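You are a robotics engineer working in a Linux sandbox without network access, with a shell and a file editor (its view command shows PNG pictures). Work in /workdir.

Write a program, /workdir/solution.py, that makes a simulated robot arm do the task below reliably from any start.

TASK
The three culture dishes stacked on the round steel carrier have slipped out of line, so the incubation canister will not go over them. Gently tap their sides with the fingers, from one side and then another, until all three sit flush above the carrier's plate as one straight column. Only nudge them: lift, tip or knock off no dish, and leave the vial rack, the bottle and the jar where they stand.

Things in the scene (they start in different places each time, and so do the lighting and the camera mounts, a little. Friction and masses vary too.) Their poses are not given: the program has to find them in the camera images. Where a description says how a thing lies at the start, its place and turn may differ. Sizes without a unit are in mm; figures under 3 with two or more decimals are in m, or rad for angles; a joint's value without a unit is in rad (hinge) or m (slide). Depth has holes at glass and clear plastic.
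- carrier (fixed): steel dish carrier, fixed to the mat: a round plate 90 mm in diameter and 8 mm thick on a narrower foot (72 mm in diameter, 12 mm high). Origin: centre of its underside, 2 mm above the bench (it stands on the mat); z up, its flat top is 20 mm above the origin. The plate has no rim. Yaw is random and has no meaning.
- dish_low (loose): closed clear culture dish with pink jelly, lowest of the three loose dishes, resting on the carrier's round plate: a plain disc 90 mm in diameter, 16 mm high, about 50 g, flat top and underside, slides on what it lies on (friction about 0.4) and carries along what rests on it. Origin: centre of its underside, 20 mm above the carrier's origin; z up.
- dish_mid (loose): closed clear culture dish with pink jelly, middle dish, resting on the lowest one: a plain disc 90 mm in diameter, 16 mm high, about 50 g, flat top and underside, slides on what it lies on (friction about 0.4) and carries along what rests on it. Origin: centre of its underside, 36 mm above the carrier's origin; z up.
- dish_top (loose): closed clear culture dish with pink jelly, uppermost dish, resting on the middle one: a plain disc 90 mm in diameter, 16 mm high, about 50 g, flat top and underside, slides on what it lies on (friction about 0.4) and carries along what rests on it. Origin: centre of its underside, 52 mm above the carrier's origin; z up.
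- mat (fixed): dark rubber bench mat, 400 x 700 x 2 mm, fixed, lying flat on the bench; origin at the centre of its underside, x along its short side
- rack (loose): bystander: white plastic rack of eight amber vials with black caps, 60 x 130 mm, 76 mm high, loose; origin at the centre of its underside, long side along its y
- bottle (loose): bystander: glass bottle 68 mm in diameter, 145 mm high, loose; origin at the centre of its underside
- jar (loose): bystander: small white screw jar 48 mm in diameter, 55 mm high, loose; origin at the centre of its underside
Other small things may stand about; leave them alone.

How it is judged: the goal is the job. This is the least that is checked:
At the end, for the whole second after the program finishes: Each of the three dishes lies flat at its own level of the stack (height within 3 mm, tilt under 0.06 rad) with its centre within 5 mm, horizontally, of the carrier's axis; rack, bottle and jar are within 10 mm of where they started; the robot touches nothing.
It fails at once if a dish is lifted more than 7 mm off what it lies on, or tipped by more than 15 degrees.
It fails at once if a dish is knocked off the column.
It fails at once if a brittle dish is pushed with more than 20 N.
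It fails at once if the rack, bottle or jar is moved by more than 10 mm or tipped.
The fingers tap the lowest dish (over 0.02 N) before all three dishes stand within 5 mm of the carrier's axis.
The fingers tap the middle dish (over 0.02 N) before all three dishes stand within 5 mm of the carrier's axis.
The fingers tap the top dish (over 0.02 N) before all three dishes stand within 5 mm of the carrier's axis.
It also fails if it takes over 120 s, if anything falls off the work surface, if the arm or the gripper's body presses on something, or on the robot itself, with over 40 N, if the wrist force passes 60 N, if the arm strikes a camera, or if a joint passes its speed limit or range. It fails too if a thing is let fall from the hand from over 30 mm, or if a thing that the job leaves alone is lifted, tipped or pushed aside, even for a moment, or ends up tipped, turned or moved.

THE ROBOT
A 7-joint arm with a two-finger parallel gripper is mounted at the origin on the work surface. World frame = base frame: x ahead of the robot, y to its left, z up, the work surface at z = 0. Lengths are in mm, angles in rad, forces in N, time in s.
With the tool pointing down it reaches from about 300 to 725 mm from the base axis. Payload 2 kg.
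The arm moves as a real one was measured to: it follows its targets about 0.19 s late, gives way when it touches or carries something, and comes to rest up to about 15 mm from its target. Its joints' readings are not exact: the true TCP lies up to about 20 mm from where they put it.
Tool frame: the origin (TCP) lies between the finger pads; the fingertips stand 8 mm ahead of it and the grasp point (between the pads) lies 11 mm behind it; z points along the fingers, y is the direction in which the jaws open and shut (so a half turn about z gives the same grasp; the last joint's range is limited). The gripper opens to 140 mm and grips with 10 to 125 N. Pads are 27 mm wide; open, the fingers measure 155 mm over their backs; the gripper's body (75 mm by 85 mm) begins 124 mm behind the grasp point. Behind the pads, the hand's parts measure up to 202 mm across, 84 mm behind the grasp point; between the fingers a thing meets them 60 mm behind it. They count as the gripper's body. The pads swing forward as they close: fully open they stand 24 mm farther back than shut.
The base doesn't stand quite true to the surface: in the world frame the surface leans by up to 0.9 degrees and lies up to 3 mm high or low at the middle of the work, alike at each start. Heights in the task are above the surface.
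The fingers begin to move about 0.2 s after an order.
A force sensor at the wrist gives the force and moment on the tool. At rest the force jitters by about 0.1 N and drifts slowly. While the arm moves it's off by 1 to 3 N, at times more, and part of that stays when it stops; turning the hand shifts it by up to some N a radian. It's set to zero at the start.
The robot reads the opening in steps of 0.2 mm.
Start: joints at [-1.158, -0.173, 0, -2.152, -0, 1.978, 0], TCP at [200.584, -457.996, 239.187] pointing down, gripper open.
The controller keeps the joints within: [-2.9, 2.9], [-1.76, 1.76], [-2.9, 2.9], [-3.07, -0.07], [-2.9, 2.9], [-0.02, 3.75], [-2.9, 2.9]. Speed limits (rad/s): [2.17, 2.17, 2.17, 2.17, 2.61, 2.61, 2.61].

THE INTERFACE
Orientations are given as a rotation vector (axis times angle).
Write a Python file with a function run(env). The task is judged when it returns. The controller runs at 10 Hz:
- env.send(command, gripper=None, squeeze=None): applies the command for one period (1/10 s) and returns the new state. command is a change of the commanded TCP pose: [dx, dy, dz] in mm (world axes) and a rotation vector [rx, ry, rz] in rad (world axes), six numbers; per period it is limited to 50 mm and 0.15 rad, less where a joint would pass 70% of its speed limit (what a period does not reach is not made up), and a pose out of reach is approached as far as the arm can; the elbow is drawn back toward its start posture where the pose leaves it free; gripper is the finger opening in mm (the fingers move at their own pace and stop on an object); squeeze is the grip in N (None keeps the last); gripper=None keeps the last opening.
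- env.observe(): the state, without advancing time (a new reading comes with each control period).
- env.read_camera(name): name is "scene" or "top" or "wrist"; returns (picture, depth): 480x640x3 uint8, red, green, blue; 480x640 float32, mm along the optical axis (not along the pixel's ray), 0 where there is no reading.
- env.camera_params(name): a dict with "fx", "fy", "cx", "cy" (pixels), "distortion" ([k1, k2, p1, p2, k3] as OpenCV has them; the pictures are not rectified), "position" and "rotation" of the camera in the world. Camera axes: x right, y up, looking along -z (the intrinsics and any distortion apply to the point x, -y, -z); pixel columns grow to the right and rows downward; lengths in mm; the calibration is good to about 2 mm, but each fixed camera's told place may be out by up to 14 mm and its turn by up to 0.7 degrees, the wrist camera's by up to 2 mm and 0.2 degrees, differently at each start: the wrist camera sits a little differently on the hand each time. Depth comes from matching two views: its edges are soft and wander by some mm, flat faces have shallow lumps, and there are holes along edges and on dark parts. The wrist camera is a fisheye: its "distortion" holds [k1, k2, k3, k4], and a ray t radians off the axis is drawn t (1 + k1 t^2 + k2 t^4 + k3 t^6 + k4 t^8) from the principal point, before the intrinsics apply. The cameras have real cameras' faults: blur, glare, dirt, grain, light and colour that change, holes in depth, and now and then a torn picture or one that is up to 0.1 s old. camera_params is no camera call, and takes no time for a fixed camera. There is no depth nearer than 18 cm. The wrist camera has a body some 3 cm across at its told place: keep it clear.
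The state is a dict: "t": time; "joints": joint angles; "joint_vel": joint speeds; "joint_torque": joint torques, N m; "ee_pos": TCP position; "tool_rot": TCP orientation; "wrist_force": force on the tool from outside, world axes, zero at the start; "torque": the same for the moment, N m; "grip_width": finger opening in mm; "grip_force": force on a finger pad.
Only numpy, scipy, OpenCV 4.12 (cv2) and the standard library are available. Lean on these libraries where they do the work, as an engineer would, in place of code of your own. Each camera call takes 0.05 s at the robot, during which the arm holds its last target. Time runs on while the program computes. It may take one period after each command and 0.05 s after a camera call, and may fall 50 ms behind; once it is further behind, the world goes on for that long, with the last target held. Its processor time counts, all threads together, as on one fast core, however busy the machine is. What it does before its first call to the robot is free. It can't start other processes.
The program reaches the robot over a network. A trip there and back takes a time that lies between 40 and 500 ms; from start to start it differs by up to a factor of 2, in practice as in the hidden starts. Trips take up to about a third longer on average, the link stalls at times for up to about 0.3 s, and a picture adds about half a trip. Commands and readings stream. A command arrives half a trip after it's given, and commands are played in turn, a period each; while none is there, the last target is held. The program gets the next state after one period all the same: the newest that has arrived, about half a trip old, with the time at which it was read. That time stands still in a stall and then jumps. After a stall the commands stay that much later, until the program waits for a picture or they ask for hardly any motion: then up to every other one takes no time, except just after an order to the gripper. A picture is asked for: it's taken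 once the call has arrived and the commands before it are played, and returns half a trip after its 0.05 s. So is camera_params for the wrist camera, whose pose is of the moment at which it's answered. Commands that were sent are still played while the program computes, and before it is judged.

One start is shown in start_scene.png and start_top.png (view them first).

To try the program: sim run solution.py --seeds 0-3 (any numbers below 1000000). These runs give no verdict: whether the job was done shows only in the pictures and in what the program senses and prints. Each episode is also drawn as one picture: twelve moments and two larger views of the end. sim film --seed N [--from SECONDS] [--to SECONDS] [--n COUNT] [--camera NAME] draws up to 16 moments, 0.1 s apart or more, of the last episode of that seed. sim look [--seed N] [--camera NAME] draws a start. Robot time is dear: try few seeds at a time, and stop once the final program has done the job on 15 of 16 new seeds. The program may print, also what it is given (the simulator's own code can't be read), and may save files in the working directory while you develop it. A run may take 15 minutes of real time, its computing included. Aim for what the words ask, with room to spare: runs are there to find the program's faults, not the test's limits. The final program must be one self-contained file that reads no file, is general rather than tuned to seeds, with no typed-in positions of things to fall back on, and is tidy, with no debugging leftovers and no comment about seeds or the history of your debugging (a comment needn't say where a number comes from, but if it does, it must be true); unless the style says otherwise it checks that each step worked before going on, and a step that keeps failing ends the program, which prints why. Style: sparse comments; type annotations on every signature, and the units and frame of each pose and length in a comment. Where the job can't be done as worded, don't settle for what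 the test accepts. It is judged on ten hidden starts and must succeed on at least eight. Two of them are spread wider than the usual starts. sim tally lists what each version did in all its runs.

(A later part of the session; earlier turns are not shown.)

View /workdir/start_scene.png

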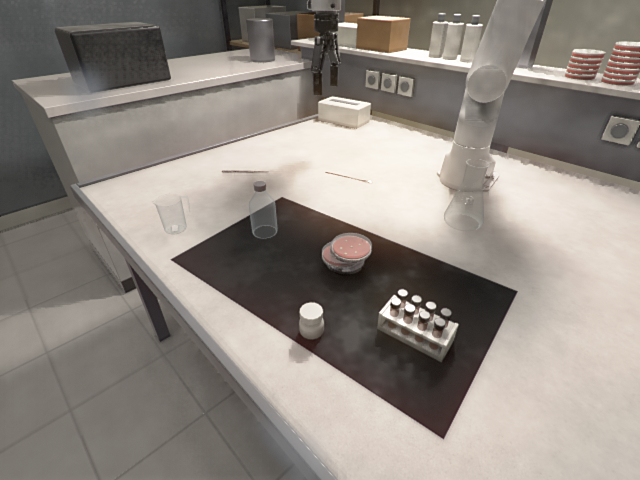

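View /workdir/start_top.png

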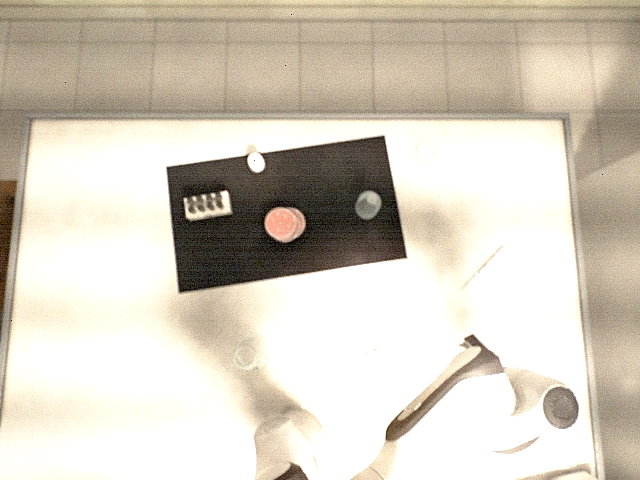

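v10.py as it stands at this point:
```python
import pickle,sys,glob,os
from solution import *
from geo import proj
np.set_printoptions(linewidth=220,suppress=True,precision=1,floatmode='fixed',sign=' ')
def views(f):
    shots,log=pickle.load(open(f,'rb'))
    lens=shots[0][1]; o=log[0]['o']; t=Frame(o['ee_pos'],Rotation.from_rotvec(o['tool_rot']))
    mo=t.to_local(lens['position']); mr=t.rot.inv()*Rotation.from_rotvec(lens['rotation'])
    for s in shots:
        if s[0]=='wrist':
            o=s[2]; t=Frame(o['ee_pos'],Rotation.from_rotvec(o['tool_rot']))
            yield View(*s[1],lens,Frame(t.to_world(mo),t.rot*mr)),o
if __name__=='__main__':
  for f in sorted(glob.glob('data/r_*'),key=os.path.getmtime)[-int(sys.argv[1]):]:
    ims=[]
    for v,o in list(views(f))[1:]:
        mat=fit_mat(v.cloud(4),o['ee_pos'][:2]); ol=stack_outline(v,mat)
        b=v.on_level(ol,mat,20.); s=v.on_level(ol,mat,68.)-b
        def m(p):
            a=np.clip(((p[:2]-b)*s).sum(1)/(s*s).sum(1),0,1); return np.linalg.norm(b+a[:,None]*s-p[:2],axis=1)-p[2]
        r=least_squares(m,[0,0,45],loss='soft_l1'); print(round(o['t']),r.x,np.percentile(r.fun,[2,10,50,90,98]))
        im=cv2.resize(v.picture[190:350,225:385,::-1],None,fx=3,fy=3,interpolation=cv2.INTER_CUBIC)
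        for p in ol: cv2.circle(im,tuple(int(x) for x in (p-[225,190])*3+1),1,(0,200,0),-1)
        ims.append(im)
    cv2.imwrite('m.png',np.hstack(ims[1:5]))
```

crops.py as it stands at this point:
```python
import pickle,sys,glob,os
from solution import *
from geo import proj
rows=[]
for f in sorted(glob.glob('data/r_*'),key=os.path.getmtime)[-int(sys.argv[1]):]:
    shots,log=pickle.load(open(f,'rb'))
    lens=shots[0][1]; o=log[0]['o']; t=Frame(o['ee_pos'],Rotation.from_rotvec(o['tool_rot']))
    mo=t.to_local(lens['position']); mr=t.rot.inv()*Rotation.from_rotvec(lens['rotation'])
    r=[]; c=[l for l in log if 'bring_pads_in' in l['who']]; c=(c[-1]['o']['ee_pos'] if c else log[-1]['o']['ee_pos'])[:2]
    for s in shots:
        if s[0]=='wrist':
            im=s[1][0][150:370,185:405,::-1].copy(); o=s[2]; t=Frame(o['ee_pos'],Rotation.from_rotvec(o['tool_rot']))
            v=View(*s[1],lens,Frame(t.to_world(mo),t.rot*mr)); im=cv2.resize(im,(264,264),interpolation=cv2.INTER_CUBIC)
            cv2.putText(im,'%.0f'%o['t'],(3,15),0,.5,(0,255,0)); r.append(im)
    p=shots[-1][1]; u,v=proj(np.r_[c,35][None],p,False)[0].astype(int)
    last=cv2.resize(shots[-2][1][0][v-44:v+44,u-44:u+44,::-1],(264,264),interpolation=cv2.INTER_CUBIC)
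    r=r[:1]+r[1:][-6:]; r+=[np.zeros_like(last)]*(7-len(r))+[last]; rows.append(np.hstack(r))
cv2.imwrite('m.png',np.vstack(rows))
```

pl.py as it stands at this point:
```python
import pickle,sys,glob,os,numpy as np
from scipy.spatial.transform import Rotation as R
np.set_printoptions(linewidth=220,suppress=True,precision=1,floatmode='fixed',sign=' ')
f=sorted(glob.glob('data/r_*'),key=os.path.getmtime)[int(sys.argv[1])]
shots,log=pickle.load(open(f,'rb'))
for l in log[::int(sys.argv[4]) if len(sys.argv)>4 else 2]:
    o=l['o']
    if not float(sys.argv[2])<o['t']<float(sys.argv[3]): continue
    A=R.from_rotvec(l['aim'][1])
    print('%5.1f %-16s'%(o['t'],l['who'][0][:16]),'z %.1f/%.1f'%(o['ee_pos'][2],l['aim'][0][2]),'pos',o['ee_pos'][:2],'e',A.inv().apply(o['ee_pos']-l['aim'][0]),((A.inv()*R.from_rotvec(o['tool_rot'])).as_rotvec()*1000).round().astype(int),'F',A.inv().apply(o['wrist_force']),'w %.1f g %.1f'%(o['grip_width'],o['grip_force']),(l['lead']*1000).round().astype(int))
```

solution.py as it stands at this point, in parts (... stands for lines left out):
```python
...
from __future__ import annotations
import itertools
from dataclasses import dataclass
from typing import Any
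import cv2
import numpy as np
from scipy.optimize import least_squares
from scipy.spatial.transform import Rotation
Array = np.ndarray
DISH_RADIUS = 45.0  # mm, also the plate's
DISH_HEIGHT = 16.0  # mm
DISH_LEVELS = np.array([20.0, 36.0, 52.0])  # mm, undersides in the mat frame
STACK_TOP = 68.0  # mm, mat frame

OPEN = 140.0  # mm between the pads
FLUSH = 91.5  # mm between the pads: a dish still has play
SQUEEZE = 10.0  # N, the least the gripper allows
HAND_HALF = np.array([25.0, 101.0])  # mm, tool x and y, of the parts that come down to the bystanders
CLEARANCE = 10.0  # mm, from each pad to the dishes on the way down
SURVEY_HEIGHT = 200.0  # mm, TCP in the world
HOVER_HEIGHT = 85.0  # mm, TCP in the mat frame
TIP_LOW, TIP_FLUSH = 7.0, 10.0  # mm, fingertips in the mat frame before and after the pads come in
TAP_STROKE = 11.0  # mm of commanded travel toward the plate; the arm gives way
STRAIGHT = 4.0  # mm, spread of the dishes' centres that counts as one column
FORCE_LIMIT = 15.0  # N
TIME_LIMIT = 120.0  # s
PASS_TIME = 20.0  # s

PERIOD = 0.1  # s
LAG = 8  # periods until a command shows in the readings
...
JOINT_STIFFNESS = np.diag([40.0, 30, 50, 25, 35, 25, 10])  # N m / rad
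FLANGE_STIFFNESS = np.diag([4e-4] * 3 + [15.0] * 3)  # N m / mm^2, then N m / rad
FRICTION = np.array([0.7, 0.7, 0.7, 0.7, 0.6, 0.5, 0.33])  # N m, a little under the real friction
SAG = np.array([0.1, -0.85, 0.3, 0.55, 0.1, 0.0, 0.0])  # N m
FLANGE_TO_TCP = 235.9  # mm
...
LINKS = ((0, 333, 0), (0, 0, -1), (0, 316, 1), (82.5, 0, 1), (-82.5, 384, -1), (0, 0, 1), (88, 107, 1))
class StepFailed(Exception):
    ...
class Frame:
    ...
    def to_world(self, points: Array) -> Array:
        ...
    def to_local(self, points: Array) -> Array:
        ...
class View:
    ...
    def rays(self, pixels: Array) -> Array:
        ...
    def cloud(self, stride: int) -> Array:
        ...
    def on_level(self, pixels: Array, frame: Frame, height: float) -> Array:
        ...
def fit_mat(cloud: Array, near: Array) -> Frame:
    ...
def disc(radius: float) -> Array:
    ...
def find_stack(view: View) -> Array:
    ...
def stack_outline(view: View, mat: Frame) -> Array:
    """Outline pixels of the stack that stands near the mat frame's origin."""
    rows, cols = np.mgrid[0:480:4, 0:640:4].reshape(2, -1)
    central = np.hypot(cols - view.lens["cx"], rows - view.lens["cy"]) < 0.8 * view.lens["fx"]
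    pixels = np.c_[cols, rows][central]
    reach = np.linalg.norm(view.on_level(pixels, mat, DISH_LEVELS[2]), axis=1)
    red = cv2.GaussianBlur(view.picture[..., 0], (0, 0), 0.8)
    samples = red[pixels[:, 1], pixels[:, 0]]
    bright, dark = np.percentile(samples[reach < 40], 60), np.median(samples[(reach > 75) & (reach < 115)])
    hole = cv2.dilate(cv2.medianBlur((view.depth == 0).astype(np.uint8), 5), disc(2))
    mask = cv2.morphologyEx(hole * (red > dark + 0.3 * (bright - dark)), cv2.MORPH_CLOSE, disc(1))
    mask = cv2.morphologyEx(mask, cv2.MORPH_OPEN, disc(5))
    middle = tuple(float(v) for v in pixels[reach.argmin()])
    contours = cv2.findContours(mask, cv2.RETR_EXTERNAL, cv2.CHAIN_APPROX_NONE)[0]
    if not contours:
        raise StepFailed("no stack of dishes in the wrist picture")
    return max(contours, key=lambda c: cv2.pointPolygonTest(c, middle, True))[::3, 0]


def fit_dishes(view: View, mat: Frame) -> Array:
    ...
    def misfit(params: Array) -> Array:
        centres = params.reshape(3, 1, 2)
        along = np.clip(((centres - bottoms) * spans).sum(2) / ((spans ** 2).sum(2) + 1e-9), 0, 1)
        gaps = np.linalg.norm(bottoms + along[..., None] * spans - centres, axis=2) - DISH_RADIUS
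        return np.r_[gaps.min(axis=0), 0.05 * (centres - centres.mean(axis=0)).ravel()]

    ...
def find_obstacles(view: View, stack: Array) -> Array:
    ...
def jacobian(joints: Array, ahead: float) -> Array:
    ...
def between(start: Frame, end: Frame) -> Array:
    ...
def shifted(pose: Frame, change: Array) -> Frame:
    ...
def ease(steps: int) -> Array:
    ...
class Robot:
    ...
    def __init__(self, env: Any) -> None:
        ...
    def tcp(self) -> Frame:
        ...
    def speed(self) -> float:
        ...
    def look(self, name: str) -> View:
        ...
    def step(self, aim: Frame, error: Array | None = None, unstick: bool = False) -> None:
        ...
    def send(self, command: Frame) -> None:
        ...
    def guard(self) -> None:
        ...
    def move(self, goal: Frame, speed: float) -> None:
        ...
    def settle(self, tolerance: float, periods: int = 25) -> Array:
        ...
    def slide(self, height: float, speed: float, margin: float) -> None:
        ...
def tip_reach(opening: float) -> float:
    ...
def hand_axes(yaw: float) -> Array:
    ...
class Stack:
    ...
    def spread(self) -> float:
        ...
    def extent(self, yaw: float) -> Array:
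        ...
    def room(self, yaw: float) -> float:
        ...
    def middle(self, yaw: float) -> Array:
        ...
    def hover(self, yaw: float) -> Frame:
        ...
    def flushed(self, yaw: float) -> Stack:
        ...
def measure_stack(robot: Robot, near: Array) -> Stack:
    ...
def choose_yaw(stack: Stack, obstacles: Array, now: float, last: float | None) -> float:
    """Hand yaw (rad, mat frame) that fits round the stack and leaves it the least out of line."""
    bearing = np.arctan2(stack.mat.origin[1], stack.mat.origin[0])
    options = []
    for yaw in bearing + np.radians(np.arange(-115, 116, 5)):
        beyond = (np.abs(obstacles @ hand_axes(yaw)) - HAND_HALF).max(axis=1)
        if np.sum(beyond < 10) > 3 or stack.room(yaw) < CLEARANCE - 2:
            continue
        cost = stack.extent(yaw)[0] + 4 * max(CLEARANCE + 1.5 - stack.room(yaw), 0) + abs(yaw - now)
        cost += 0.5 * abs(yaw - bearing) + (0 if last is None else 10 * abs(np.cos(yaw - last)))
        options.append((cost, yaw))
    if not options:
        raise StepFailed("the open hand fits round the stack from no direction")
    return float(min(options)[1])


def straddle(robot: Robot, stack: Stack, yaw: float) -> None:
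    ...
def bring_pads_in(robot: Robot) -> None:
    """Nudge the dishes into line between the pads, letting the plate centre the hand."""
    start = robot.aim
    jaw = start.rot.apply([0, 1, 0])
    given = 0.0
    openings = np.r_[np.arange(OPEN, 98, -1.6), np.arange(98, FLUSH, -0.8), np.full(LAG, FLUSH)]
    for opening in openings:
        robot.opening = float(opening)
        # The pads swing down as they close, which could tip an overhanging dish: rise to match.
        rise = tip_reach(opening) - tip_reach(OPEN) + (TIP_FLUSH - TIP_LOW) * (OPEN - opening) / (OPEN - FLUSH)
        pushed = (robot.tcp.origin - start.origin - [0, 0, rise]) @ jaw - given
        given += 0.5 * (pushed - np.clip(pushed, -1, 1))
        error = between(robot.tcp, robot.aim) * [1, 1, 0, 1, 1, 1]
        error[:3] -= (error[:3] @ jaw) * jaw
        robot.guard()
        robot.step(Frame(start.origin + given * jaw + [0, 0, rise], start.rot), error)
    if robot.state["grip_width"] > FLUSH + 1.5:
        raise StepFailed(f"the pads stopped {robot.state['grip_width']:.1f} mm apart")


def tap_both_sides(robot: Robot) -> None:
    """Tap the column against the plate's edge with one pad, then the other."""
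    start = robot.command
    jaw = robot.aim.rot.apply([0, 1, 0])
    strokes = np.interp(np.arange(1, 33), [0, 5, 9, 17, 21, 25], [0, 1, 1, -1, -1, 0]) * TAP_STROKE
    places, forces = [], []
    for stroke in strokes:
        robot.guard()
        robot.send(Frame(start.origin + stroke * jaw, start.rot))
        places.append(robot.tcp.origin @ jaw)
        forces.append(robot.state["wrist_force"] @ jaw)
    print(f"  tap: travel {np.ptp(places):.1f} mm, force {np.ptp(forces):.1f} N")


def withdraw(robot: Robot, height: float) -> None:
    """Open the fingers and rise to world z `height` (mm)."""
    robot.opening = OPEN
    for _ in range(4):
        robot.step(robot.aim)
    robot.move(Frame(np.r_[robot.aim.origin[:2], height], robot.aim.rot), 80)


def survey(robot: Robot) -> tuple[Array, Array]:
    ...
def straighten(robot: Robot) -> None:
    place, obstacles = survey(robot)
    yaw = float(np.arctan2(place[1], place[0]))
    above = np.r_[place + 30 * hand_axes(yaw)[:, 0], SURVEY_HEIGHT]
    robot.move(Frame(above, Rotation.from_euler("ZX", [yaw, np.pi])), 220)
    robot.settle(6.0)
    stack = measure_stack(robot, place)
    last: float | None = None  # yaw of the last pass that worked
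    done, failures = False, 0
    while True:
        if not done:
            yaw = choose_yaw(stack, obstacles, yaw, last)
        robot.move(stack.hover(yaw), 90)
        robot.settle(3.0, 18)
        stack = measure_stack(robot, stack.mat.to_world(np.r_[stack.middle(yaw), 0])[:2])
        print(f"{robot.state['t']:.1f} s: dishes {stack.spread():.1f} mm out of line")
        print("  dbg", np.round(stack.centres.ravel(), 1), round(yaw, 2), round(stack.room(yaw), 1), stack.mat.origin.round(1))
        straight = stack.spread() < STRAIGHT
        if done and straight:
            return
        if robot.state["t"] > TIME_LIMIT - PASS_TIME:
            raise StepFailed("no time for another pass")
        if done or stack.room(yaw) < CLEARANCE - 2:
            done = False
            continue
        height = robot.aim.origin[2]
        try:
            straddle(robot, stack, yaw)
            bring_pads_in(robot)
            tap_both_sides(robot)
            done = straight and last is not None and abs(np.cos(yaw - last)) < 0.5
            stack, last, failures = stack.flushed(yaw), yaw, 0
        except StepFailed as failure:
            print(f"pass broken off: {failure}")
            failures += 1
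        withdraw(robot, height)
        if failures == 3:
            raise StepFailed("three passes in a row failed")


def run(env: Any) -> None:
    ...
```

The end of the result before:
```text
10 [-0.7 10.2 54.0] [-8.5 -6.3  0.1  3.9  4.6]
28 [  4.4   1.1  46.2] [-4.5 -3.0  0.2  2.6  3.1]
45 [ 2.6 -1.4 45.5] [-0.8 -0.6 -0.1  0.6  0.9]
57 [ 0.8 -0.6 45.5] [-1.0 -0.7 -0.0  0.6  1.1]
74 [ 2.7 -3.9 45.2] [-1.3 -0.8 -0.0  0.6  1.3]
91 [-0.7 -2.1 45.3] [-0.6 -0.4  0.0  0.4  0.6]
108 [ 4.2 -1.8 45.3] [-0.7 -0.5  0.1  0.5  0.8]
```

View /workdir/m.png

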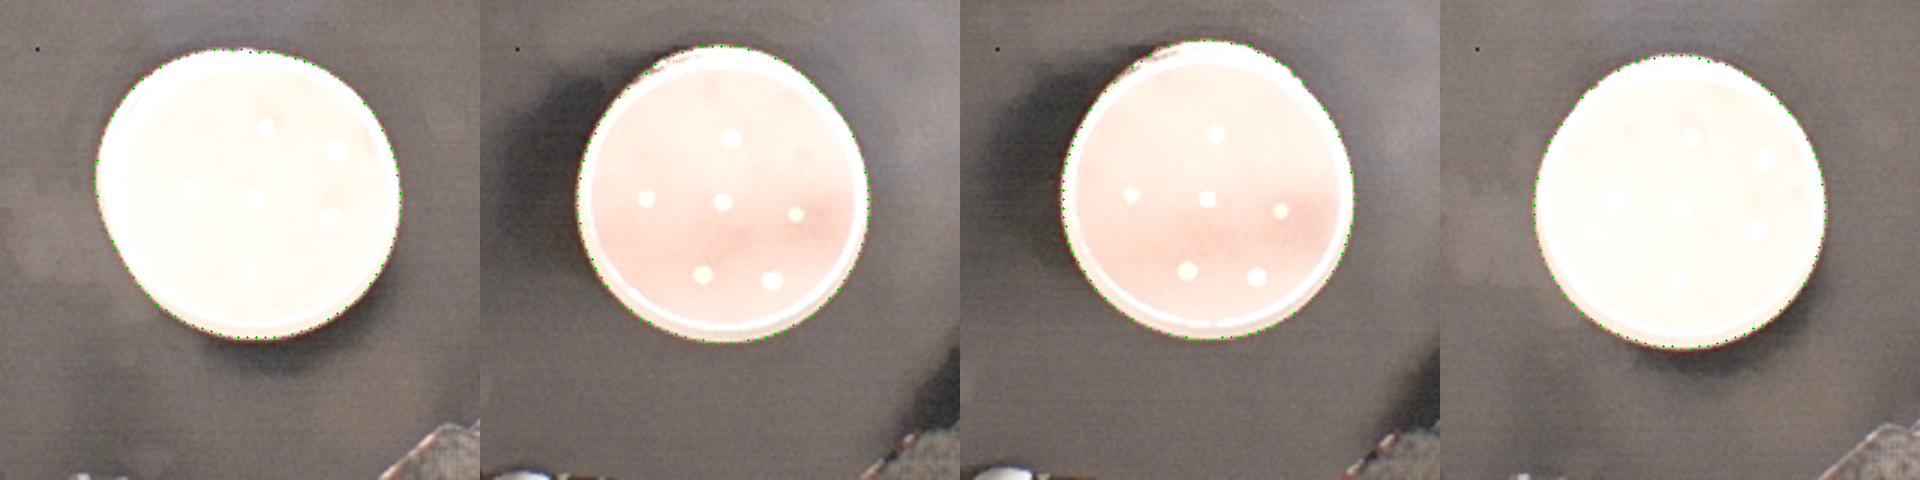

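```bash
cd /workdir; python3 - <<'E'
s=open('solution.py').read()
def rep(a,b):
    global s
    assert a in s,a
    s=s.replace(a,b)
rep("        return np.r_[gaps.min(axis=0), 0.05 * (centres - centres.mean(axis=0)).ravel()]",
"""        # A dish hidden under the others is drawn to their middle.
        return np.r_[gaps.min(axis=0), 0.3 * (centres - centres.mean(axis=0)).ravel()]""")
rep("CLEARANCE = 10.0  # mm, from each pad to the dishes on the way down","LEAST_ROOM, AMPLE_ROOM = 7.0, 12.0  # mm, from each pad to the dishes on the way down")
rep("stack.room(yaw) < CLEARANCE - 2:\n            continue","stack.room(yaw) < LEAST_ROOM:\n            continue")
rep("CLEARANCE + 1.5","AMPLE_ROOM"); rep("CLEARANCE - 2","LEAST_ROOM")
rep("room - 5","room - 4.5")
rep("STRAIGHT = 4.0  # mm, spread of the dishes' centres that counts as one column","STRAIGHT = 6.5  # mm, spread of the centres below which the wrist camera cannot tell them from one column")
rep("TAP_STROKE = 11.0  # mm of commanded travel toward the plate; the arm gives way","TAP_STROKE = 11.0  # mm of commanded travel toward the plate; the arm gives way\nGIVE = 2.0  # mm / N, sideways at the fingertips")
rep("np.full(LAG, FLUSH)]\n    for opening in openings:\n","np.full(2 * LAG, FLUSH)]\n    for opening in openings:\n        if robot.state[\"grip_width\"] < FLUSH + 0.4:\n            return\n")
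a=s.index("def tap_both_sides"); b=s.index("def withdraw")
s=s[:a]+'''def tap_both_sides(robot: Robot, free_force: Array) -> None:
    """Tap the column flush with the plate, with one pad and then the other.

    `free_force` is what the wrist read (N, world) while the hand touched nothing.
    """
    start = robot.command
    jaw = robot.aim.rot.apply([0, 1, 0])
    relief = GIVE * (robot.state["wrist_force"] - free_force) @ jaw
    strokes = np.interp(np.arange(1, 31), [0, 5, 9, 17, 21, 25], [0, 1, 1, -1, -1, 0]) * TAP_STROKE
    places, forces = [], []
    for stroke in strokes:
        robot.guard()
        robot.send(Frame(start.origin + (relief + stroke) * jaw, start.rot))
        places.append(robot.tcp.origin @ jaw)
        forces.append((robot.state["wrist_force"] - free_force) @ jaw)
    play = np.ptp(places)
    print(f"  tapped with {max(forces):.1f} and {-min(forces):.1f} N, {play:.1f} mm of play")
    if play > 5.5 or np.ptp(forces) < 2.5:
        raise StepFailed("the pads did not meet the plate")


'''+s[b:]
rep("            bring_pads_in(robot)\n            tap_both_sides(robot)","            free_force = np.array(robot.state[\"wrist_force\"])\n            bring_pads_in(robot)\n            tap_both_sides(robot, free_force)")
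open('solution.py','w').write(s)
E
python3 - <<'E'
import sys; sys.path.insert(0,'/workdir')
import os; os.chdir('/workdir')
from v10 import *
f=sorted(glob.glob('data/r_*'),key=os.path.getmtime)[-1]
for v,o in views(f):
    mat=fit_mat(v.cloud(4),o['ee_pos'][:2]-(30,0) if o['t']<8 else o['ee_pos'][:2]); c=fit_dishes(v,mat); print(c.ravel(),Stack(mat,c).spread())
E
cat solution.py wrap.txt > dev.py; sim run dev.py --seeds 1-4; python3 crops.py 4
```

View /workdir/m.png

```text
[ -5.1 -13.4  11.8 -35.9   5.7  -8.4] 28.18682003155834
[-9.9 17.6  7.4 -5.5  1.2 21.9] 28.813798620256083
[-4.0 -4.8  4.8 -6.5  6.4  1.1] 11.993052849081355
[ 2.3 -2.9  3.4  1.3  3.3 -1.2] 4.348974265282716
[ 0.2 -1.9 -0.4 -1.4  1.6 -0.2] 2.294215945834123
[ 0.6 -4.9  5.8 -5.1  2.7 -4.0] 5.211584279773905
[-1.2 -2.3 -1.6 -2.5 -0.3 -2.0] 1.3880604560586753
[ 3.5 -1.2  3.4 -1.8  4.6 -1.8] 1.261284273103729
seed 1: ran (64.99 s, 0.43 s of it while the program computed)
  peaks (forces smoothed over 0.04 s; joint_speed as a share of its limit): {'wrist_N': 9.77, 'joint_speed': 0.46}
  printed:
    11.3 s: dishes 29.3 mm out of line
      dbg [  7.2  -6.5  -2.2  20.  -13.3  14.4] 0.36 11.0 [459.5  82.5   8.4]
      tapped with 4.1 and 5.3 N, 2.3 mm of play
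    29.8 s: dishes 11.3 mm out of line
      dbg [-0.4 -0.3  3.5  2.3 -7.1 -1.9] -1.22 19.3 [456.5  87.2   8.2]
      tapped with 3.4 and 3.5 N, 2.1 mm of play
    46.6 s: dishes 0.8 mm out of line
      dbg [3.5 1.1 3.8 0.7 3.8 0.3] 0.36 24.6 [454.9  87.    8.2]
      tapped with 5.7 and 4.1 N, 2.3 mm of play
    62.6 s: dishes 0.2 mm out of line
      dbg [-0.6 -0.4 -0.6 -0.3 -0.5 -0.4] 0.36 24.9 [458.6  87.7   8. ]
    The dishes stand in one column over the plate.
seed 2: ran (62.36 s, 0.42 s of it while the program computed)
  peaks (forces smoothed over 0.04 s; joint_speed as a share of its limit): {'wrist_N': 5.02, 'joint_speed': 0.46}
  printed:
    10.1 s: dishes 24.7 mm out of line
      dbg [ 12.    8.9  -5.9  -8.1 -11.5   5.3] -0.88 12.7 [565.1 -21.6   8.5]
      tapped with 3.0 and 2.2 N, 1.9 mm of play
    27.2 s: dishes 13.2 mm out of line
      dbg [ 3.9  4.2  6.  -1.1 -2.4  9.1] 0.66 18.4 [564.3 -16.5   8.3]
      tapped with 4.1 and 3.3 N, 2.3 mm of play
    44.6 s: dishes 1.7 mm out of line
      dbg [-1.3  1.1 -2.5  1.5 -2.9  1.5] -0.9 24.5 [566.7 -12.    8.5]
      tapped with 1.9 and 3.4 N, 1.9 mm of play
    59.8 s: dishes 1.6 mm out of line
      dbg [ 0.1 -1.  -1.  -0.3 -1.3 -0. ] -0.9 24.8 [564.6 -10.7   8.4]
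    The dishes stand in one column over the plate.
seed 3: ran (65.04 s, 0.45 s of it while the program computed)
  peaks (forces smoothed over 0.04 s; joint_speed as a share of its limit): {'wrist_N': 6.08, 'joint_speed': 0.46}
  printed:
    10.9 s: dishes 28.5 mm out of line
      dbg [-12.6  -0.7  14.8   3.8   7.1  19.8] -1.16 11.5 [474.1 -21.7   8.5]
      tapped with 3.9 and 4.5 N, 2.2 mm of play
    29.4 s: dishes 16.8 mm out of line
      dbg [ 3.6  1.   6.  -6.9 -0.9  8.4] 0.39 16.6 [473.1 -15.1   8.8]
      tapped with 4.1 and 4.2 N, 2.2 mm of play
    46.1 s: dishes 1.7 mm out of line
      dbg [-1.8  1.4 -0.6  2.6 -1.8  3. ] -1.17 24.2 [476.  -14.2   8.9]
      tapped with 1.6 and 3.9 N, 2.0 mm of play
    62.4 s: dishes 1.9 mm out of line
      dbg [-0.7 -0.7 -1.7  0.2 -1.8  0.9] -1.17 24.7 [474.6 -11.8   8.6]
    The dishes stand in one column over the plate.
seed 4: ran (63.48 s, 0.53 s of it while the program computed)
  peaks (forces smoothed over 0.04 s; joint_speed as a share of its limit): {'wrist_N': 6.27, 'joint_speed': 0.45}
  printed:
    10.5 s: dishes 29.3 mm out of line
      dbg [  9.6  17.7 -11.6  -2.5   8.1  -6.6] -0.12 12.8 [610.5  24.3   7.7]
      tapped with 4.5 and 3.1 N, 2.3 mm of play
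    27.6 s: dishes 19.5 mm out of line
      dbg [ 9.5  1.1 -8.1  2.9 11.3  1. ] 1.44 15.3 [610.1  30.9   7.7]
      tapped with 3.9 and 1.1 N, 2.1 mm of play
    45.0 s: dishes 1.3 mm out of line
      dbg [-3.7  3.1 -4.8  3.  -3.5  3.4] -0.12 24.7 [611.7  32.8   7.9]
      tapped with 3.1 and 4.4 N, 2.3 mm of play
    60.8 s: dishes 1.5 mm out of line
      dbg [ 0.9 -0.9 -0.5 -1.3  0.8 -1.2] -0.12 24.7 [607.5  36.    7.9]
    The dishes stand in one column over the plate.
seed 1 drawn, picture: /workdir/pics/film_10_1.png
seed 2 drawn, picture: /workdir/pics/film_10_2.png
seed 3 drawn, picture: /workdir/pics/film_10_3.png
seed 4 drawn, picture: /workdir/pics/film_10_4.png
4 run
```

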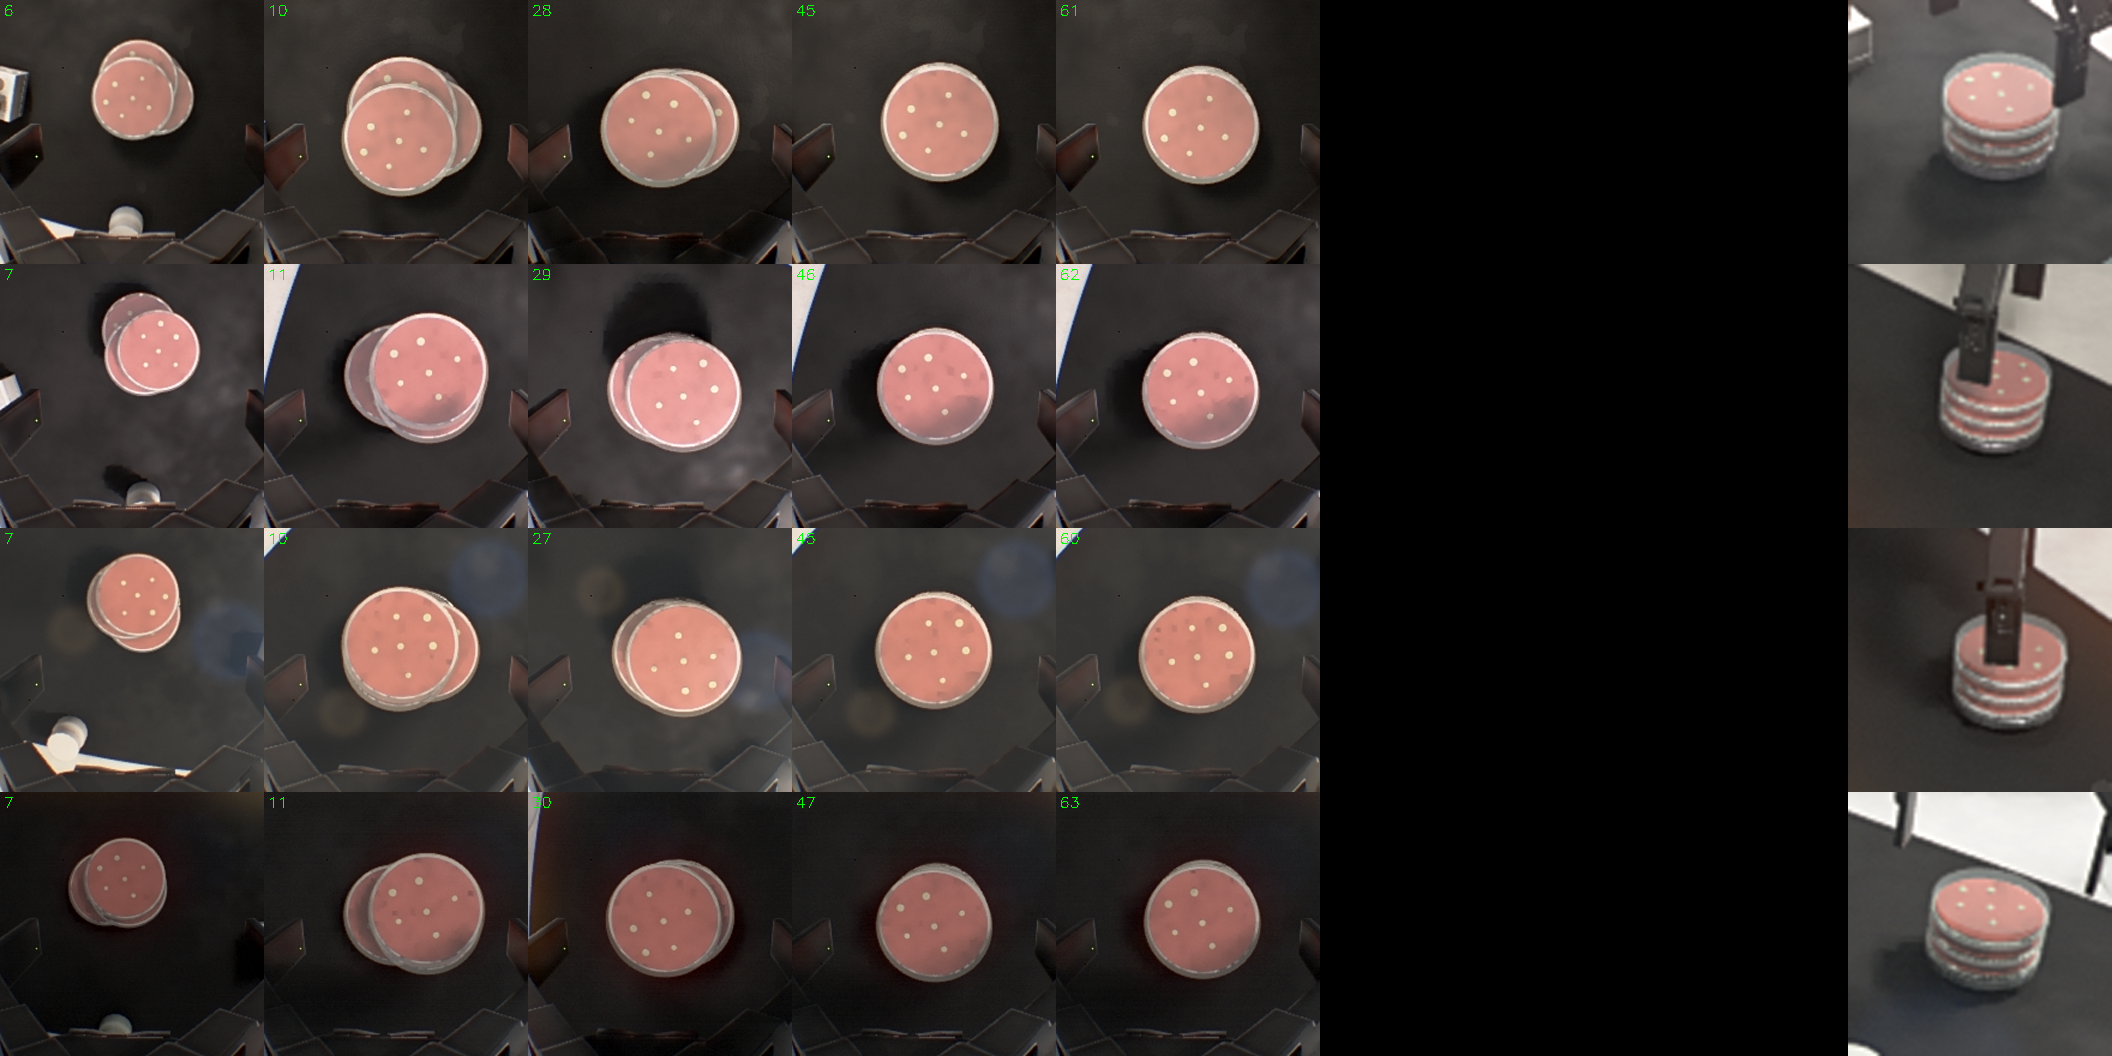

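```bash
cd /workdir; sim film --seed 4 --from 16 --to 20.5 --n 12 --camera wrist; cat > v11.py <<'E'
from v10 import *
import solution, types
src=open('solution.py').read()
mods={}
for th in (0.08,0.15,0.3,0.45,0.6):
    m=types.ModuleType('m%d'%(th*100)); sys.modules[m.__name__]=m; exec(src.replace("dark + 0.3 *","dark + %f *"%th),m.__dict__); mods[th]=m
for f in sorted(glob.glob('data/r_*'),key=os.path.getmtime)[-int(sys.argv[1]):]:
    shots,log=pickle.load(open(f,'rb')); print(f)
    for v,o in list(views(f))[1:3]:
        mat=fit_mat(v.cloud(4),o['ee_pos'][:2]); x=Rotation.from_rotvec(o['tool_rot']).apply([1,0,0]); yaw=np.arctan2(x[1],x[0]); out=[]
        for th,m in mods.items():
            try: st=Stack(mat,m.fit_dishes(v,mat)); out.append('%.1f/%.1f'%(st.room(yaw),st.middle(yaw)@hand_axes(yaw)[:,1]))
            except Exception as e: out.append('fail')
        print('  ',out)
    i=[k for k,s in enumerate(shots) if s[0]=='top'][0]; p=shots[i+1][1]
    v=View(*shots[i][1],p,Frame(p['position'],Rotation.from_rotvec(p['rotation']))); c=find_stack(v); ob=find_obstacles(v,c)
    print('   obstacles',len(ob),np.sort(np.linalg.norm(ob,axis=1))[:6])
    F=np.array([l['o']['wrist_force'] for l in log]); k=np.linalg.norm(F,axis=1).argmax(); print('   peak',F[k],log[k]['o']['t'],log[k]['who'],'grip',max(l['o']['grip_force'] for l in log))
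    w=[l['who'][0] for l in log]
    for k in range(1,len(w)):
        if w[k]=='slide' and w[k-1]!='slide': a=k
        if w[k]=='bring_pads_in' and w[k-1]!=w[k]: b=k
        if w[k]=='withdraw' and w[k-1]=='tap_both_sides':
            A=Rotation.from_rotvec(log[a]['aim'][1]); E=np.array([l['o']['ee_pos']-log[a]['aim'][0] for l in log[a:k]])*[1,1,0]; E=A.inv().apply(E)
            print('   descent err',abs(E[:b-a]).max(0)[:2],'plate at',E[-25:,1].mean().round(1),'z err',round(log[b]['o']['ee_pos'][2]-log[b-1]['aim'][0][2],1),round(log[k]['o']['ee_pos'][2]-log[k]['aim'][0][2],1))
E
python3 v11.py 5; ls -t pics|head -1
```

```text
picture: /workdir/pics/part_1_4.png
data/r_345508.pkl
   ['9.2/-7.2', '10.4/-6.1', '11.0/-6.0', '11.4/-6.0', '11.7/-6.0']
   ['18.2/-3.9', '18.8/-3.6', '19.1/-0.4', '19.7/-0.6', '19.9/-0.5']
   obstacles 628 [ 137.0  137.3  137.7  137.9  138.1  138.5]
   peak [-1.9 -5.9  3.2] 64.6917 ['bring_pads_in'] grip 3.1091426918283105
   descent err [ 2.0  1.6] plate at 0.8 z err 0.1 -1.7
   descent err [ 1.3  1.5] plate at -1.5 z err 0.1 1.8
   descent err [ 1.5  1.3] plate at 2.4 z err 0.4 -0.5
   descent err [ 1.9  2.0] plate at 1.2 z err 0.0 2.1
   descent err [ 1.8  1.2] plate at 0.5 z err 0.1 -1.0
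data/r_320695.pkl
   ['11.6/-3.5', '12.0/-3.7', '12.7/-3.6', '13.2/-3.7', '14.0/-3.6']
   ['14.3/3.9', '14.6/4.1', '15.3/4.2', '15.8/4.3', '15.1/2.5']
   obstacles 493 [ 155.5  157.4  157.5  157.5  157.6  157.8]
   peak [ 2.7 -5.3 -2.7] 21.9667 ['tap_both_sides'] grip 2.9130912479013205
   descent err [ 1.1  2.0] plate at -4.9 z err 0.2 -0.9
   descent err [ 2.3  1.2] plate at -1.2 z err 0.4 0.7
   descent err [ 2.2  3.3] plate at 0.1 z err 0.0 -1.0
data/r_348437.pkl
   ['10.7/-3.8', '11.1/-3.8', '11.5/-3.9', '12.4/-4.5', '23.2/-18.7']
   ['fail', '15.7/2.9', '16.6/3.0', '14.9/5.3', 'fail']
   obstacles 282 [ 192.3  192.5  193.0  193.1  193.7  193.7]
   peak [ 3.7  0.4 -4.7] 21.95 ['tap_both_sides'] grip 2.9539287864463404
   descent err [ 4.3  1.7] plate at -3.0 z err 0.3 1.1
   descent err [ 0.5  1.1] plate at -2.3 z err 0.8 -0.5
   descent err [ 1.3  2.0] plate at -0.1 z err 0.5 1.8
data/r_336332.pkl
   ['11.8/-3.8', '12.2/-3.6', '12.7/-3.4', '13.2/-3.0', '14.0/-3.3']
   ['17.1/1.1', '17.7/1.2', '18.4/1.2', '18.3/2.1', 'fail']
   obstacles 413 [ 172.6  173.2  173.5  174.0  174.0  174.4]
   peak [-0.8  4.6 -0.7] 37.9667 ['tap_both_sides'] grip 2.186674748954829
   descent err [ 1.1  1.8] plate at -3.9 z err 0.1 0.5
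   descent err [ 1.3  1.8] plate at -2.5 z err 0.6 -1.2
   descent err [ 1.3  1.6] plate at -0.0 z err 0.1 1.2
data/r_317997.pkl
   ['10.1/1.7', '10.5/1.6', '11.1/1.4', '11.1/0.5', 'fail']
   ['15.7/1.4', '16.7/0.9', '19.4/-1.3', '20.3/-1.3', 'fail']
   obstacles 267 [ 184.4  184.6  184.6  185.0  185.9  186.5]
   peak [ 0.8  8.2 -5.1] 23.0917 ['tap_both_sides'] grip 3.288597237551585
   descent err [ 1.0  2.9] plate at -1.3 z err 0.5 -0.4
   descent err [ 1.1  1.8] plate at -4.0 z err 0.6 1.7
   descent err [ 0.9  1.6] plate at -2.4 z err 0.7 -0.3
part_1_4.png
```

View /workdir/pics/part_1_4.png

```bash
cd /workdir; python3 pl.py -1 19 25.5 2 | cut -c1-150; sed -n '/^def straddle/,$p' solution.py
```

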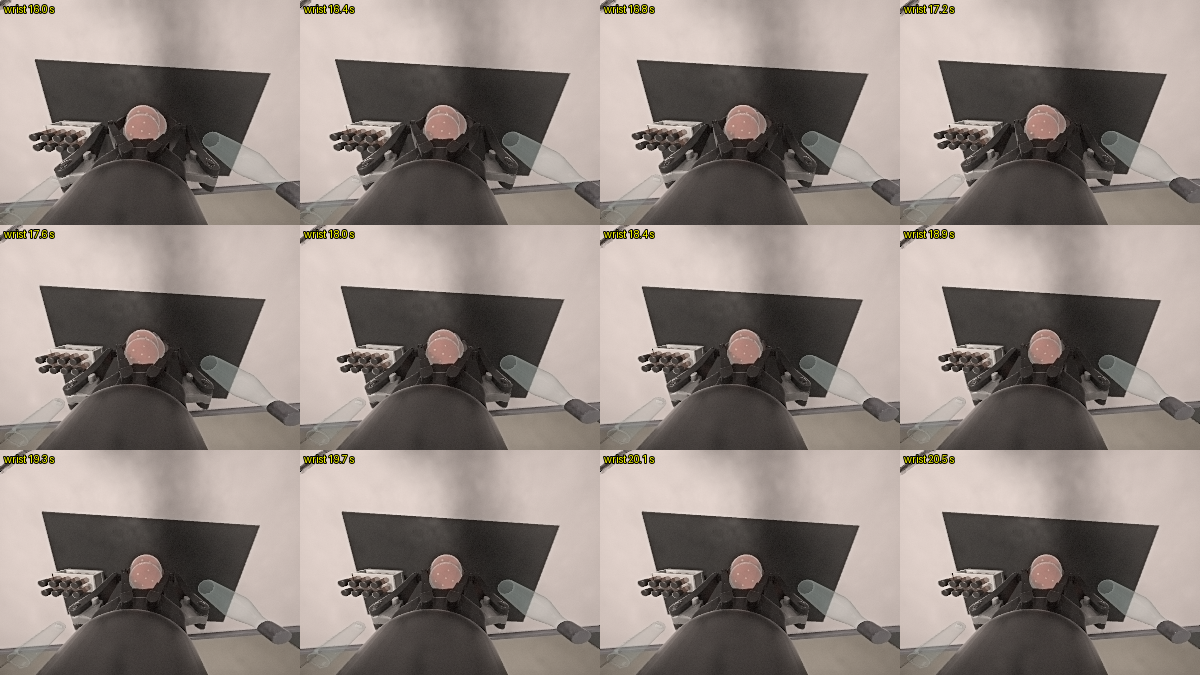

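```text
 19.1 bring_pads_in    z 4.9/10.6 pos [ 453.3   87.4] e [-0.5  0.5  5.7] [-2  1  2] F [ 1.1 -1.5  0.4] w 124.8 g 0.0 [-718 -700  806  218  591 -531 -3
 19.4 bring_pads_in    z 6.1/11.7 pos [ 453.2   87.4] e [-0.6  0.4  5.5] [-2  1  1] F [ 1.4 -1.8  0.3] w 121.4 g 0.0 [-726 -700  805  281  609 -539 -3
 19.5 bring_pads_in    z 7.0/12.7 pos [ 453.1   87.5] e [-0.7  0.2  5.7] [-2  1  1] F [ 1.4 -2.0  0.2] w 119.2 g 0.1 [-737 -700  801  346  630 -547 -3
 19.8 bring_pads_in    z 8.4/13.7 pos [ 452.9   87.6] e [-0.8  0.2  5.3] [-2  1  0] F [ 0.9 -1.1 -0.8] w 114.8 g 0.8 [-750 -700  795  416  653 -553 -4
 19.9 bring_pads_in    z 9.5/14.7 pos [ 453.0   87.1] e [-0.8  0.6  5.2] [-2  1  1] F [ 1.1 -1.8  0.4] w 112.8 g 0.1 [-764 -700  789  490  678 -557 -4
 20.1 bring_pads_in    z 10.7/15.1 pos [ 453.2   86.9] e [-0.7  0.9  4.4] [-2  1  1] F [ 1.1 -1.8  0.6] w 109.5 g 0.3 [-772 -700  786  538  696 -561 -
 20.4 bring_pads_in    z 11.8/15.5 pos [ 453.4   86.8] e [-0.5  1.1  3.7] [-1  1  1] F [ 1.2 -2.0  0.2] w 105.3 g 0.0 [-778 -700  783  592  711 -566 -
 20.6 bring_pads_in    z 12.9/16.0 pos [ 453.6   86.7] e [-0.3  1.2  3.1] [-1  0  1] F [ 1.0 -1.0 -0.0] w 101.9 g 0.4 [-785 -700  745  662  724 -570 -
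 20.8 bring_pads_in    z 14.1/16.5 pos [ 454.0   86.6] e [-0.1  1.2  2.4] [-1  0  1] F [ 1.0 -1.4 -0.2] w 98.5 g 0.1 [-791 -700  684  702  736 -573 -4
 21.0 bring_pads_in    z 14.5/16.7 pos [ 453.9   86.6] e [-0.1  1.0  2.3] [-1  0  1] F [ 0.8 -1.2 -0.7] w 97.3 g 0.7 [-798 -700  643  705  747 -576 -4
 21.2 bring_pads_in    z 14.9/16.7 pos [ 453.9   86.8] e [-0.0  0.8  1.9] [-1  0  1] F [ 0.6 -2.7 -2.6] w 95.9 g 1.9 [-803 -697  630  706  756 -577 -4
 21.4 bring_pads_in    z 15.4/16.7 pos [ 453.5   87.6] e [-0.0 -0.1  1.3] [ 1 -1  0] F [ 1.0 -2.8  0.9] w 94.1 g 1.4 [-806 -700  628  701  759 -574 -4
 21.6 bring_pads_in    z 16.0/16.7 pos [ 453.2   88.5] e [-0.0 -1.0  0.7] [ 2 -2  0] F [ 1.1 -2.3  0.4] w 92.5 g 0.3 [-801 -704  631  690  752 -564 -4
 21.7 bring_pads_in    z 16.3/16.7 pos [ 453.1   88.9] e [ 0.0 -1.4  0.4] [ 2 -2 -1] F [ 1.2 -2.0  0.3] w 91.7 g 0.4 [-778 -710  650  669  731 -551 -4
 21.9 tap_both_sides   z 16.3/16.7 pos [ 453.1   88.9] e [ 0.0 -1.3  0.4] [ 2 -2 -1] F [ 1.2 -2.9 -0.0] w 91.5 g 0.9 [-778 -710  650  669  731 -551 -4
 22.2 tap_both_sides   z 16.3/16.7 pos [ 453.1   88.9] e [ 0.0 -1.3  0.4] [ 2 -2 -1] F [ 1.3 -2.9 -0.0] w 91.5 g 0.9 [-778 -710  650  669  731 -551 -4
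 22.4 tap_both_sides   z 16.3/16.7 pos [ 453.1   88.9] e [ 0.0 -1.3  0.4] [ 2 -2 -1] F [ 1.1 -2.8 -0.1] w 91.5 g 1.0 [-778 -710  650  669  731 -551 -4
 22.6 tap_both_sides   z 16.3/16.7 pos [ 453.1   88.7] e [-0.0 -1.2  0.4] [ 3 -2 -1] F [ 2.0 -4.6  0.9] w 91.5 g 1.3 [-778 -710  650  669  731 -551 -4
 22.8 tap_both_sides   z 16.3/16.7 pos [ 453.1   88.6] e [-0.0 -1.1  0.4] [ 5 -2 -1] F [ 3.2 -6.3  4.3] w 91.5 g 2.1 [-778 -710  650  669  731 -551 -4
 23.0 tap_both_sides   z 16.3/16.7 pos [ 453.1   88.5] e [-0.1 -1.0  0.4] [ 8 -1 -1] F [ 3.6 -7.3  4.9] w 91.5 g 2.6 [-778 -710  650  669  731 -551 -4
 23.2 tap_both_sides   z 16.3/16.7 pos [ 453.1   88.5] e [-0.1 -1.0  0.4] [ 8 -1 -1] F [ 3.6 -7.3  5.1] w 91.5 g 2.5 [-778 -710  650  669  731 -551 -4
 23.3 tap_both_sides   z 16.3/16.7 pos [ 453.1   88.5] e [-0.1 -1.0  0.4] [ 8 -1 -1] F [ 3.6 -7.3  5.1] w 91.5 g 2.5 [-778 -710  650  669  731 -551 -4
 23.6 tap_both_sides   z 16.3/16.7 pos [ 453.1   88.6] e [-0.1 -1.1  0.4] [ 8 -1 -1] F [ 2.7 -5.9  3.6] w 91.5 g 1.8 [-778 -710  650  669  731 -551 -4
 23.8 tap_both_sides   z 16.3/16.7 pos [ 453.0   88.8] e [-0.0 -1.3  0.4] [ 8 -1 -2] F [ 1.4 -2.8  0.6] w 91.5 g 0.5 [-778 -710  650  669  731 -551 -4
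 24.0 tap_both_sides   z 16.3/16.7 pos [ 452.9   89.3] e [ 0.0 -1.8  0.4] [ 8 -1 -3] F [ 1.7 -1.9  0.1] w 91.5 g 0.2 [-778 -710  650  669  731 -551 -4
 24.2 tap_both_sides   z 16.3/16.7 pos [ 452.6   90.7] e [ 0.2 -3.2  0.4] [ 8 -1 -6] F [ 0.7  1.3  0.9] w 91.5 g 1.8 [-778 -710  650  669  731 -551 -4
 24.4 tap_both_sides   z 16.3/16.7 pos [ 452.6   90.7] e [ 0.2 -3.2  0.4] [ 8 -1 -6] F [ 0.6  1.9  1.0] w 91.5 g 1.9 [-778 -710  650  669  731 -551 -4
 24.4 tap_both_sides   z 16.3/16.7 pos [ 452.6   90.7] e [ 0.3 -3.2  0.4] [ 8 -1 -6] F [ 0.7  1.7  1.1] w 91.5 g 1.9 [-778 -710  650  669  731 -551 -4
 24.8 tap_both_sides   z 16.3/16.7 pos [ 452.7   90.6] e [ 0.2 -3.1  0.4] [ 8 -1 -6] F [ 1.3 -0.1  1.3] w 91.5 g 1.0 [-778 -710  650  669  731 -551 -4
 25.0 withdraw         z 16.3/16.7 pos [ 452.7   90.4] e [ 0.2 -2.9  0.3] [ 8 -1 -5] F [ 1.3 -2.4  0.2] w 91.5 g 0.2 [-778 -710  650  669  731 -551 -4
 25.2 withdraw         z 16.3/16.7 pos [ 452.9   89.4] e [ 0.1 -1.9  0.4] [ 8 -1 -3] F [ 1.4 -2.2  0.1] w 91.5 g 0.1 [-778 -710  650  669  731 -551 -4
 25.4 move             z 16.3/24.1 pos [ 453.0   89.3] e [-0.2 -2.0  7.7] [ 8 -1 -3] F [ 1.2 -2.5 -0.0] w 91.5 g 0.1 [-766 -710  700  700  731 -551 -4
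def straddle(robot: Robot, stack: Stack, yaw: float) -> None:
    """Lower the open fingers on both sides of the stack to the level of the plate."""
    room = stack.room(yaw)
    robot.move(stack.hover(yaw), 60)
    if abs(robot.settle(max(0.2 * room, 2.0))[1]) > room - 4.5:
        raise StepFailed("the hand did not line up over the stack")
    robot.slide(robot.aim.origin[2] - HOVER_HEIGHT + TIP_LOW + tip_reach(OPEN), 45, room - 3)
    if robot.settle(3.0, 16)[2] > 4:
        raise StepFailed("the fingertips did not get down to the plate")


def bring_pads_in(robot: Robot) -> None:
    """Nudge the dishes into line between the pads, letting the plate centre the hand."""
    start = robot.aim
    jaw = start.rot.apply([0, 1, 0])
    given = 0.0
    openings = np.r_[np.arange(OPEN, 98, -1.6), np.arange(98, FLUSH, -0.8), np.full(2 * LAG, FLUSH)]
    for opening in openings:
        if robot.state["grip_width"] < FLUSH + 0.4:
            return
        robot.opening = float(opening)
        # The pads swing down as they close, which could tip an overhanging dish: rise to match.
        rise = tip_reach(opening) - tip_reach(OPEN) + (TIP_FLUSH - TIP_LOW) * (OPEN - opening) / (OPEN - FLUSH)
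        pushed = (robot.tcp.origin - start.origin - [0, 0, rise]) @ jaw - given
        given += 0.5 * (pushed - np.clip(pushed, -1, 1))
        error = between(robot.tcp, robot.aim) * [1, 1, 0, 1, 1, 1]
        error[:3] -= (error[:3] @ jaw) * jaw
        robot.guard()
        robot.step(Frame(start.origin + given * jaw + [0, 0, rise], start.rot), error)
    if robot.state["grip_width"] > FLUSH + 1.5:
        raise StepFailed(f"the pads stopped {robot.state['grip_width']:.1f} mm apart")


def tap_both_sides(robot: Robot, free_force: Array) -> None:
    """Tap the column flush with the plate, with one pad and then the other.

    `free_force` is what the wrist read (N, world) while the hand touched nothing.
    """
    start = robot.command
    jaw = robot.aim.rot.apply([0, 1, 0])
    relief = GIVE * (robot.state["wrist_force"] - free_force) @ jaw
    strokes = np.interp(np.arange(1, 31), [0, 5, 9, 17, 21, 25], [0, 1, 1, -1, -1, 0]) * TAP_STROKE
    places, forces = [], []
    for stroke in strokes:
        robot.guard()
        robot.send(Frame(start.origin + (relief + stroke) * jaw, start.rot))
        places.append(robot.tcp.origin @ jaw)
        forces.append((robot.state["wrist_force"] - free_force) @ jaw)
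    play = np.ptp(places)
    print(f"  tapped with {max(forces):.1f} and {-min(forces):.1f} N, {play:.1f} mm of play")
    if play > 5.5 or np.ptp(forces) < 2.5:
        raise StepFailed("the pads did not meet the plate")


def withdraw(robot: Robot, height: float) -> None:
    """Open the fingers and rise to world z `height` (mm)."""
    robot.opening = OPEN
    for _ in range(4):
        robot.step(robot.aim)
    robot.move(Frame(np.r_[robot.aim.origin[:2], height], robot.aim.rot), 80)


def survey(robot: Robot) -> tuple[Array, Array]:
    """World xy (mm) of the stack and of the obstacles relative to it, from the overhead camera."""
    for _ in range(3):
        try:
            view = robot.look("top")
            place = find_stack(view)
            return place, find_obstacles(view, place)
        except StepFailed as failure:
            reason = failure
    raise reason


def straighten(robot: Robot) -> None:
    place, obstacles = survey(robot)
    yaw = float(np.arctan2(place[1], place[0]))
    above = np.r_[place + 30 * hand_axes(yaw)[:, 0], SURVEY_HEIGHT]
    robot.move(Frame(above, Rotation.from_euler("ZX", [yaw, np.pi])), 220)
    robot.settle(6.0)
    stack = measure_stack(robot, place)
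    last: float | None = None  # yaw of the last pass that worked
    done, failures = False, 0
    while True:
        if not done:
            yaw = choose_yaw(stack, obstacles, yaw, last)
        robot.move(stack.hover(yaw), 90)
        robot.settle(3.0, 18)
        stack = measure_stack(robot, stack.mat.to_world(np.r_[stack.middle(yaw), 0])[:2])
        print(f"{robot.state['t']:.1f} s: dishes {stack.spread():.1f} mm out of line")
        print("  dbg", np.round(stack.centres.ravel(), 1), round(yaw, 2), round(stack.room(yaw), 1), stack.mat.origin.round(1))
        straight = stack.spread() < STRAIGHT
        if done and straight:
            return
        if robot.state["t"] > TIME_LIMIT - PASS_TIME:
            raise StepFailed("no time for another pass")
        if done or stack.room(yaw) < LEAST_ROOM:
            done = False
            continue
        height = robot.aim.origin[2]
        try:
            straddle(robot, stack, yaw)
            free_force = np.array(robot.state["wrist_force"])
            bring_pads_in(robot)
            tap_both_sides(robot, free_force)
            done = straight and last is not None and abs(np.cos(yaw - last)) < 0.5
            stack, last, failures = stack.flushed(yaw), yaw, 0
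        except StepFailed as failure:
            print(f"pass broken off: {failure}")
            failures += 1
        withdraw(robot, height)
        if failures == 3:
            raise StepFailed("three passes in a row failed")


def run(env: Any) -> None:
    try:
        straighten(Robot(env))
        print("The dishes stand in one column over the plate.")
    except StepFailed as failure:
        print(f"Stopped: {failure}")
```

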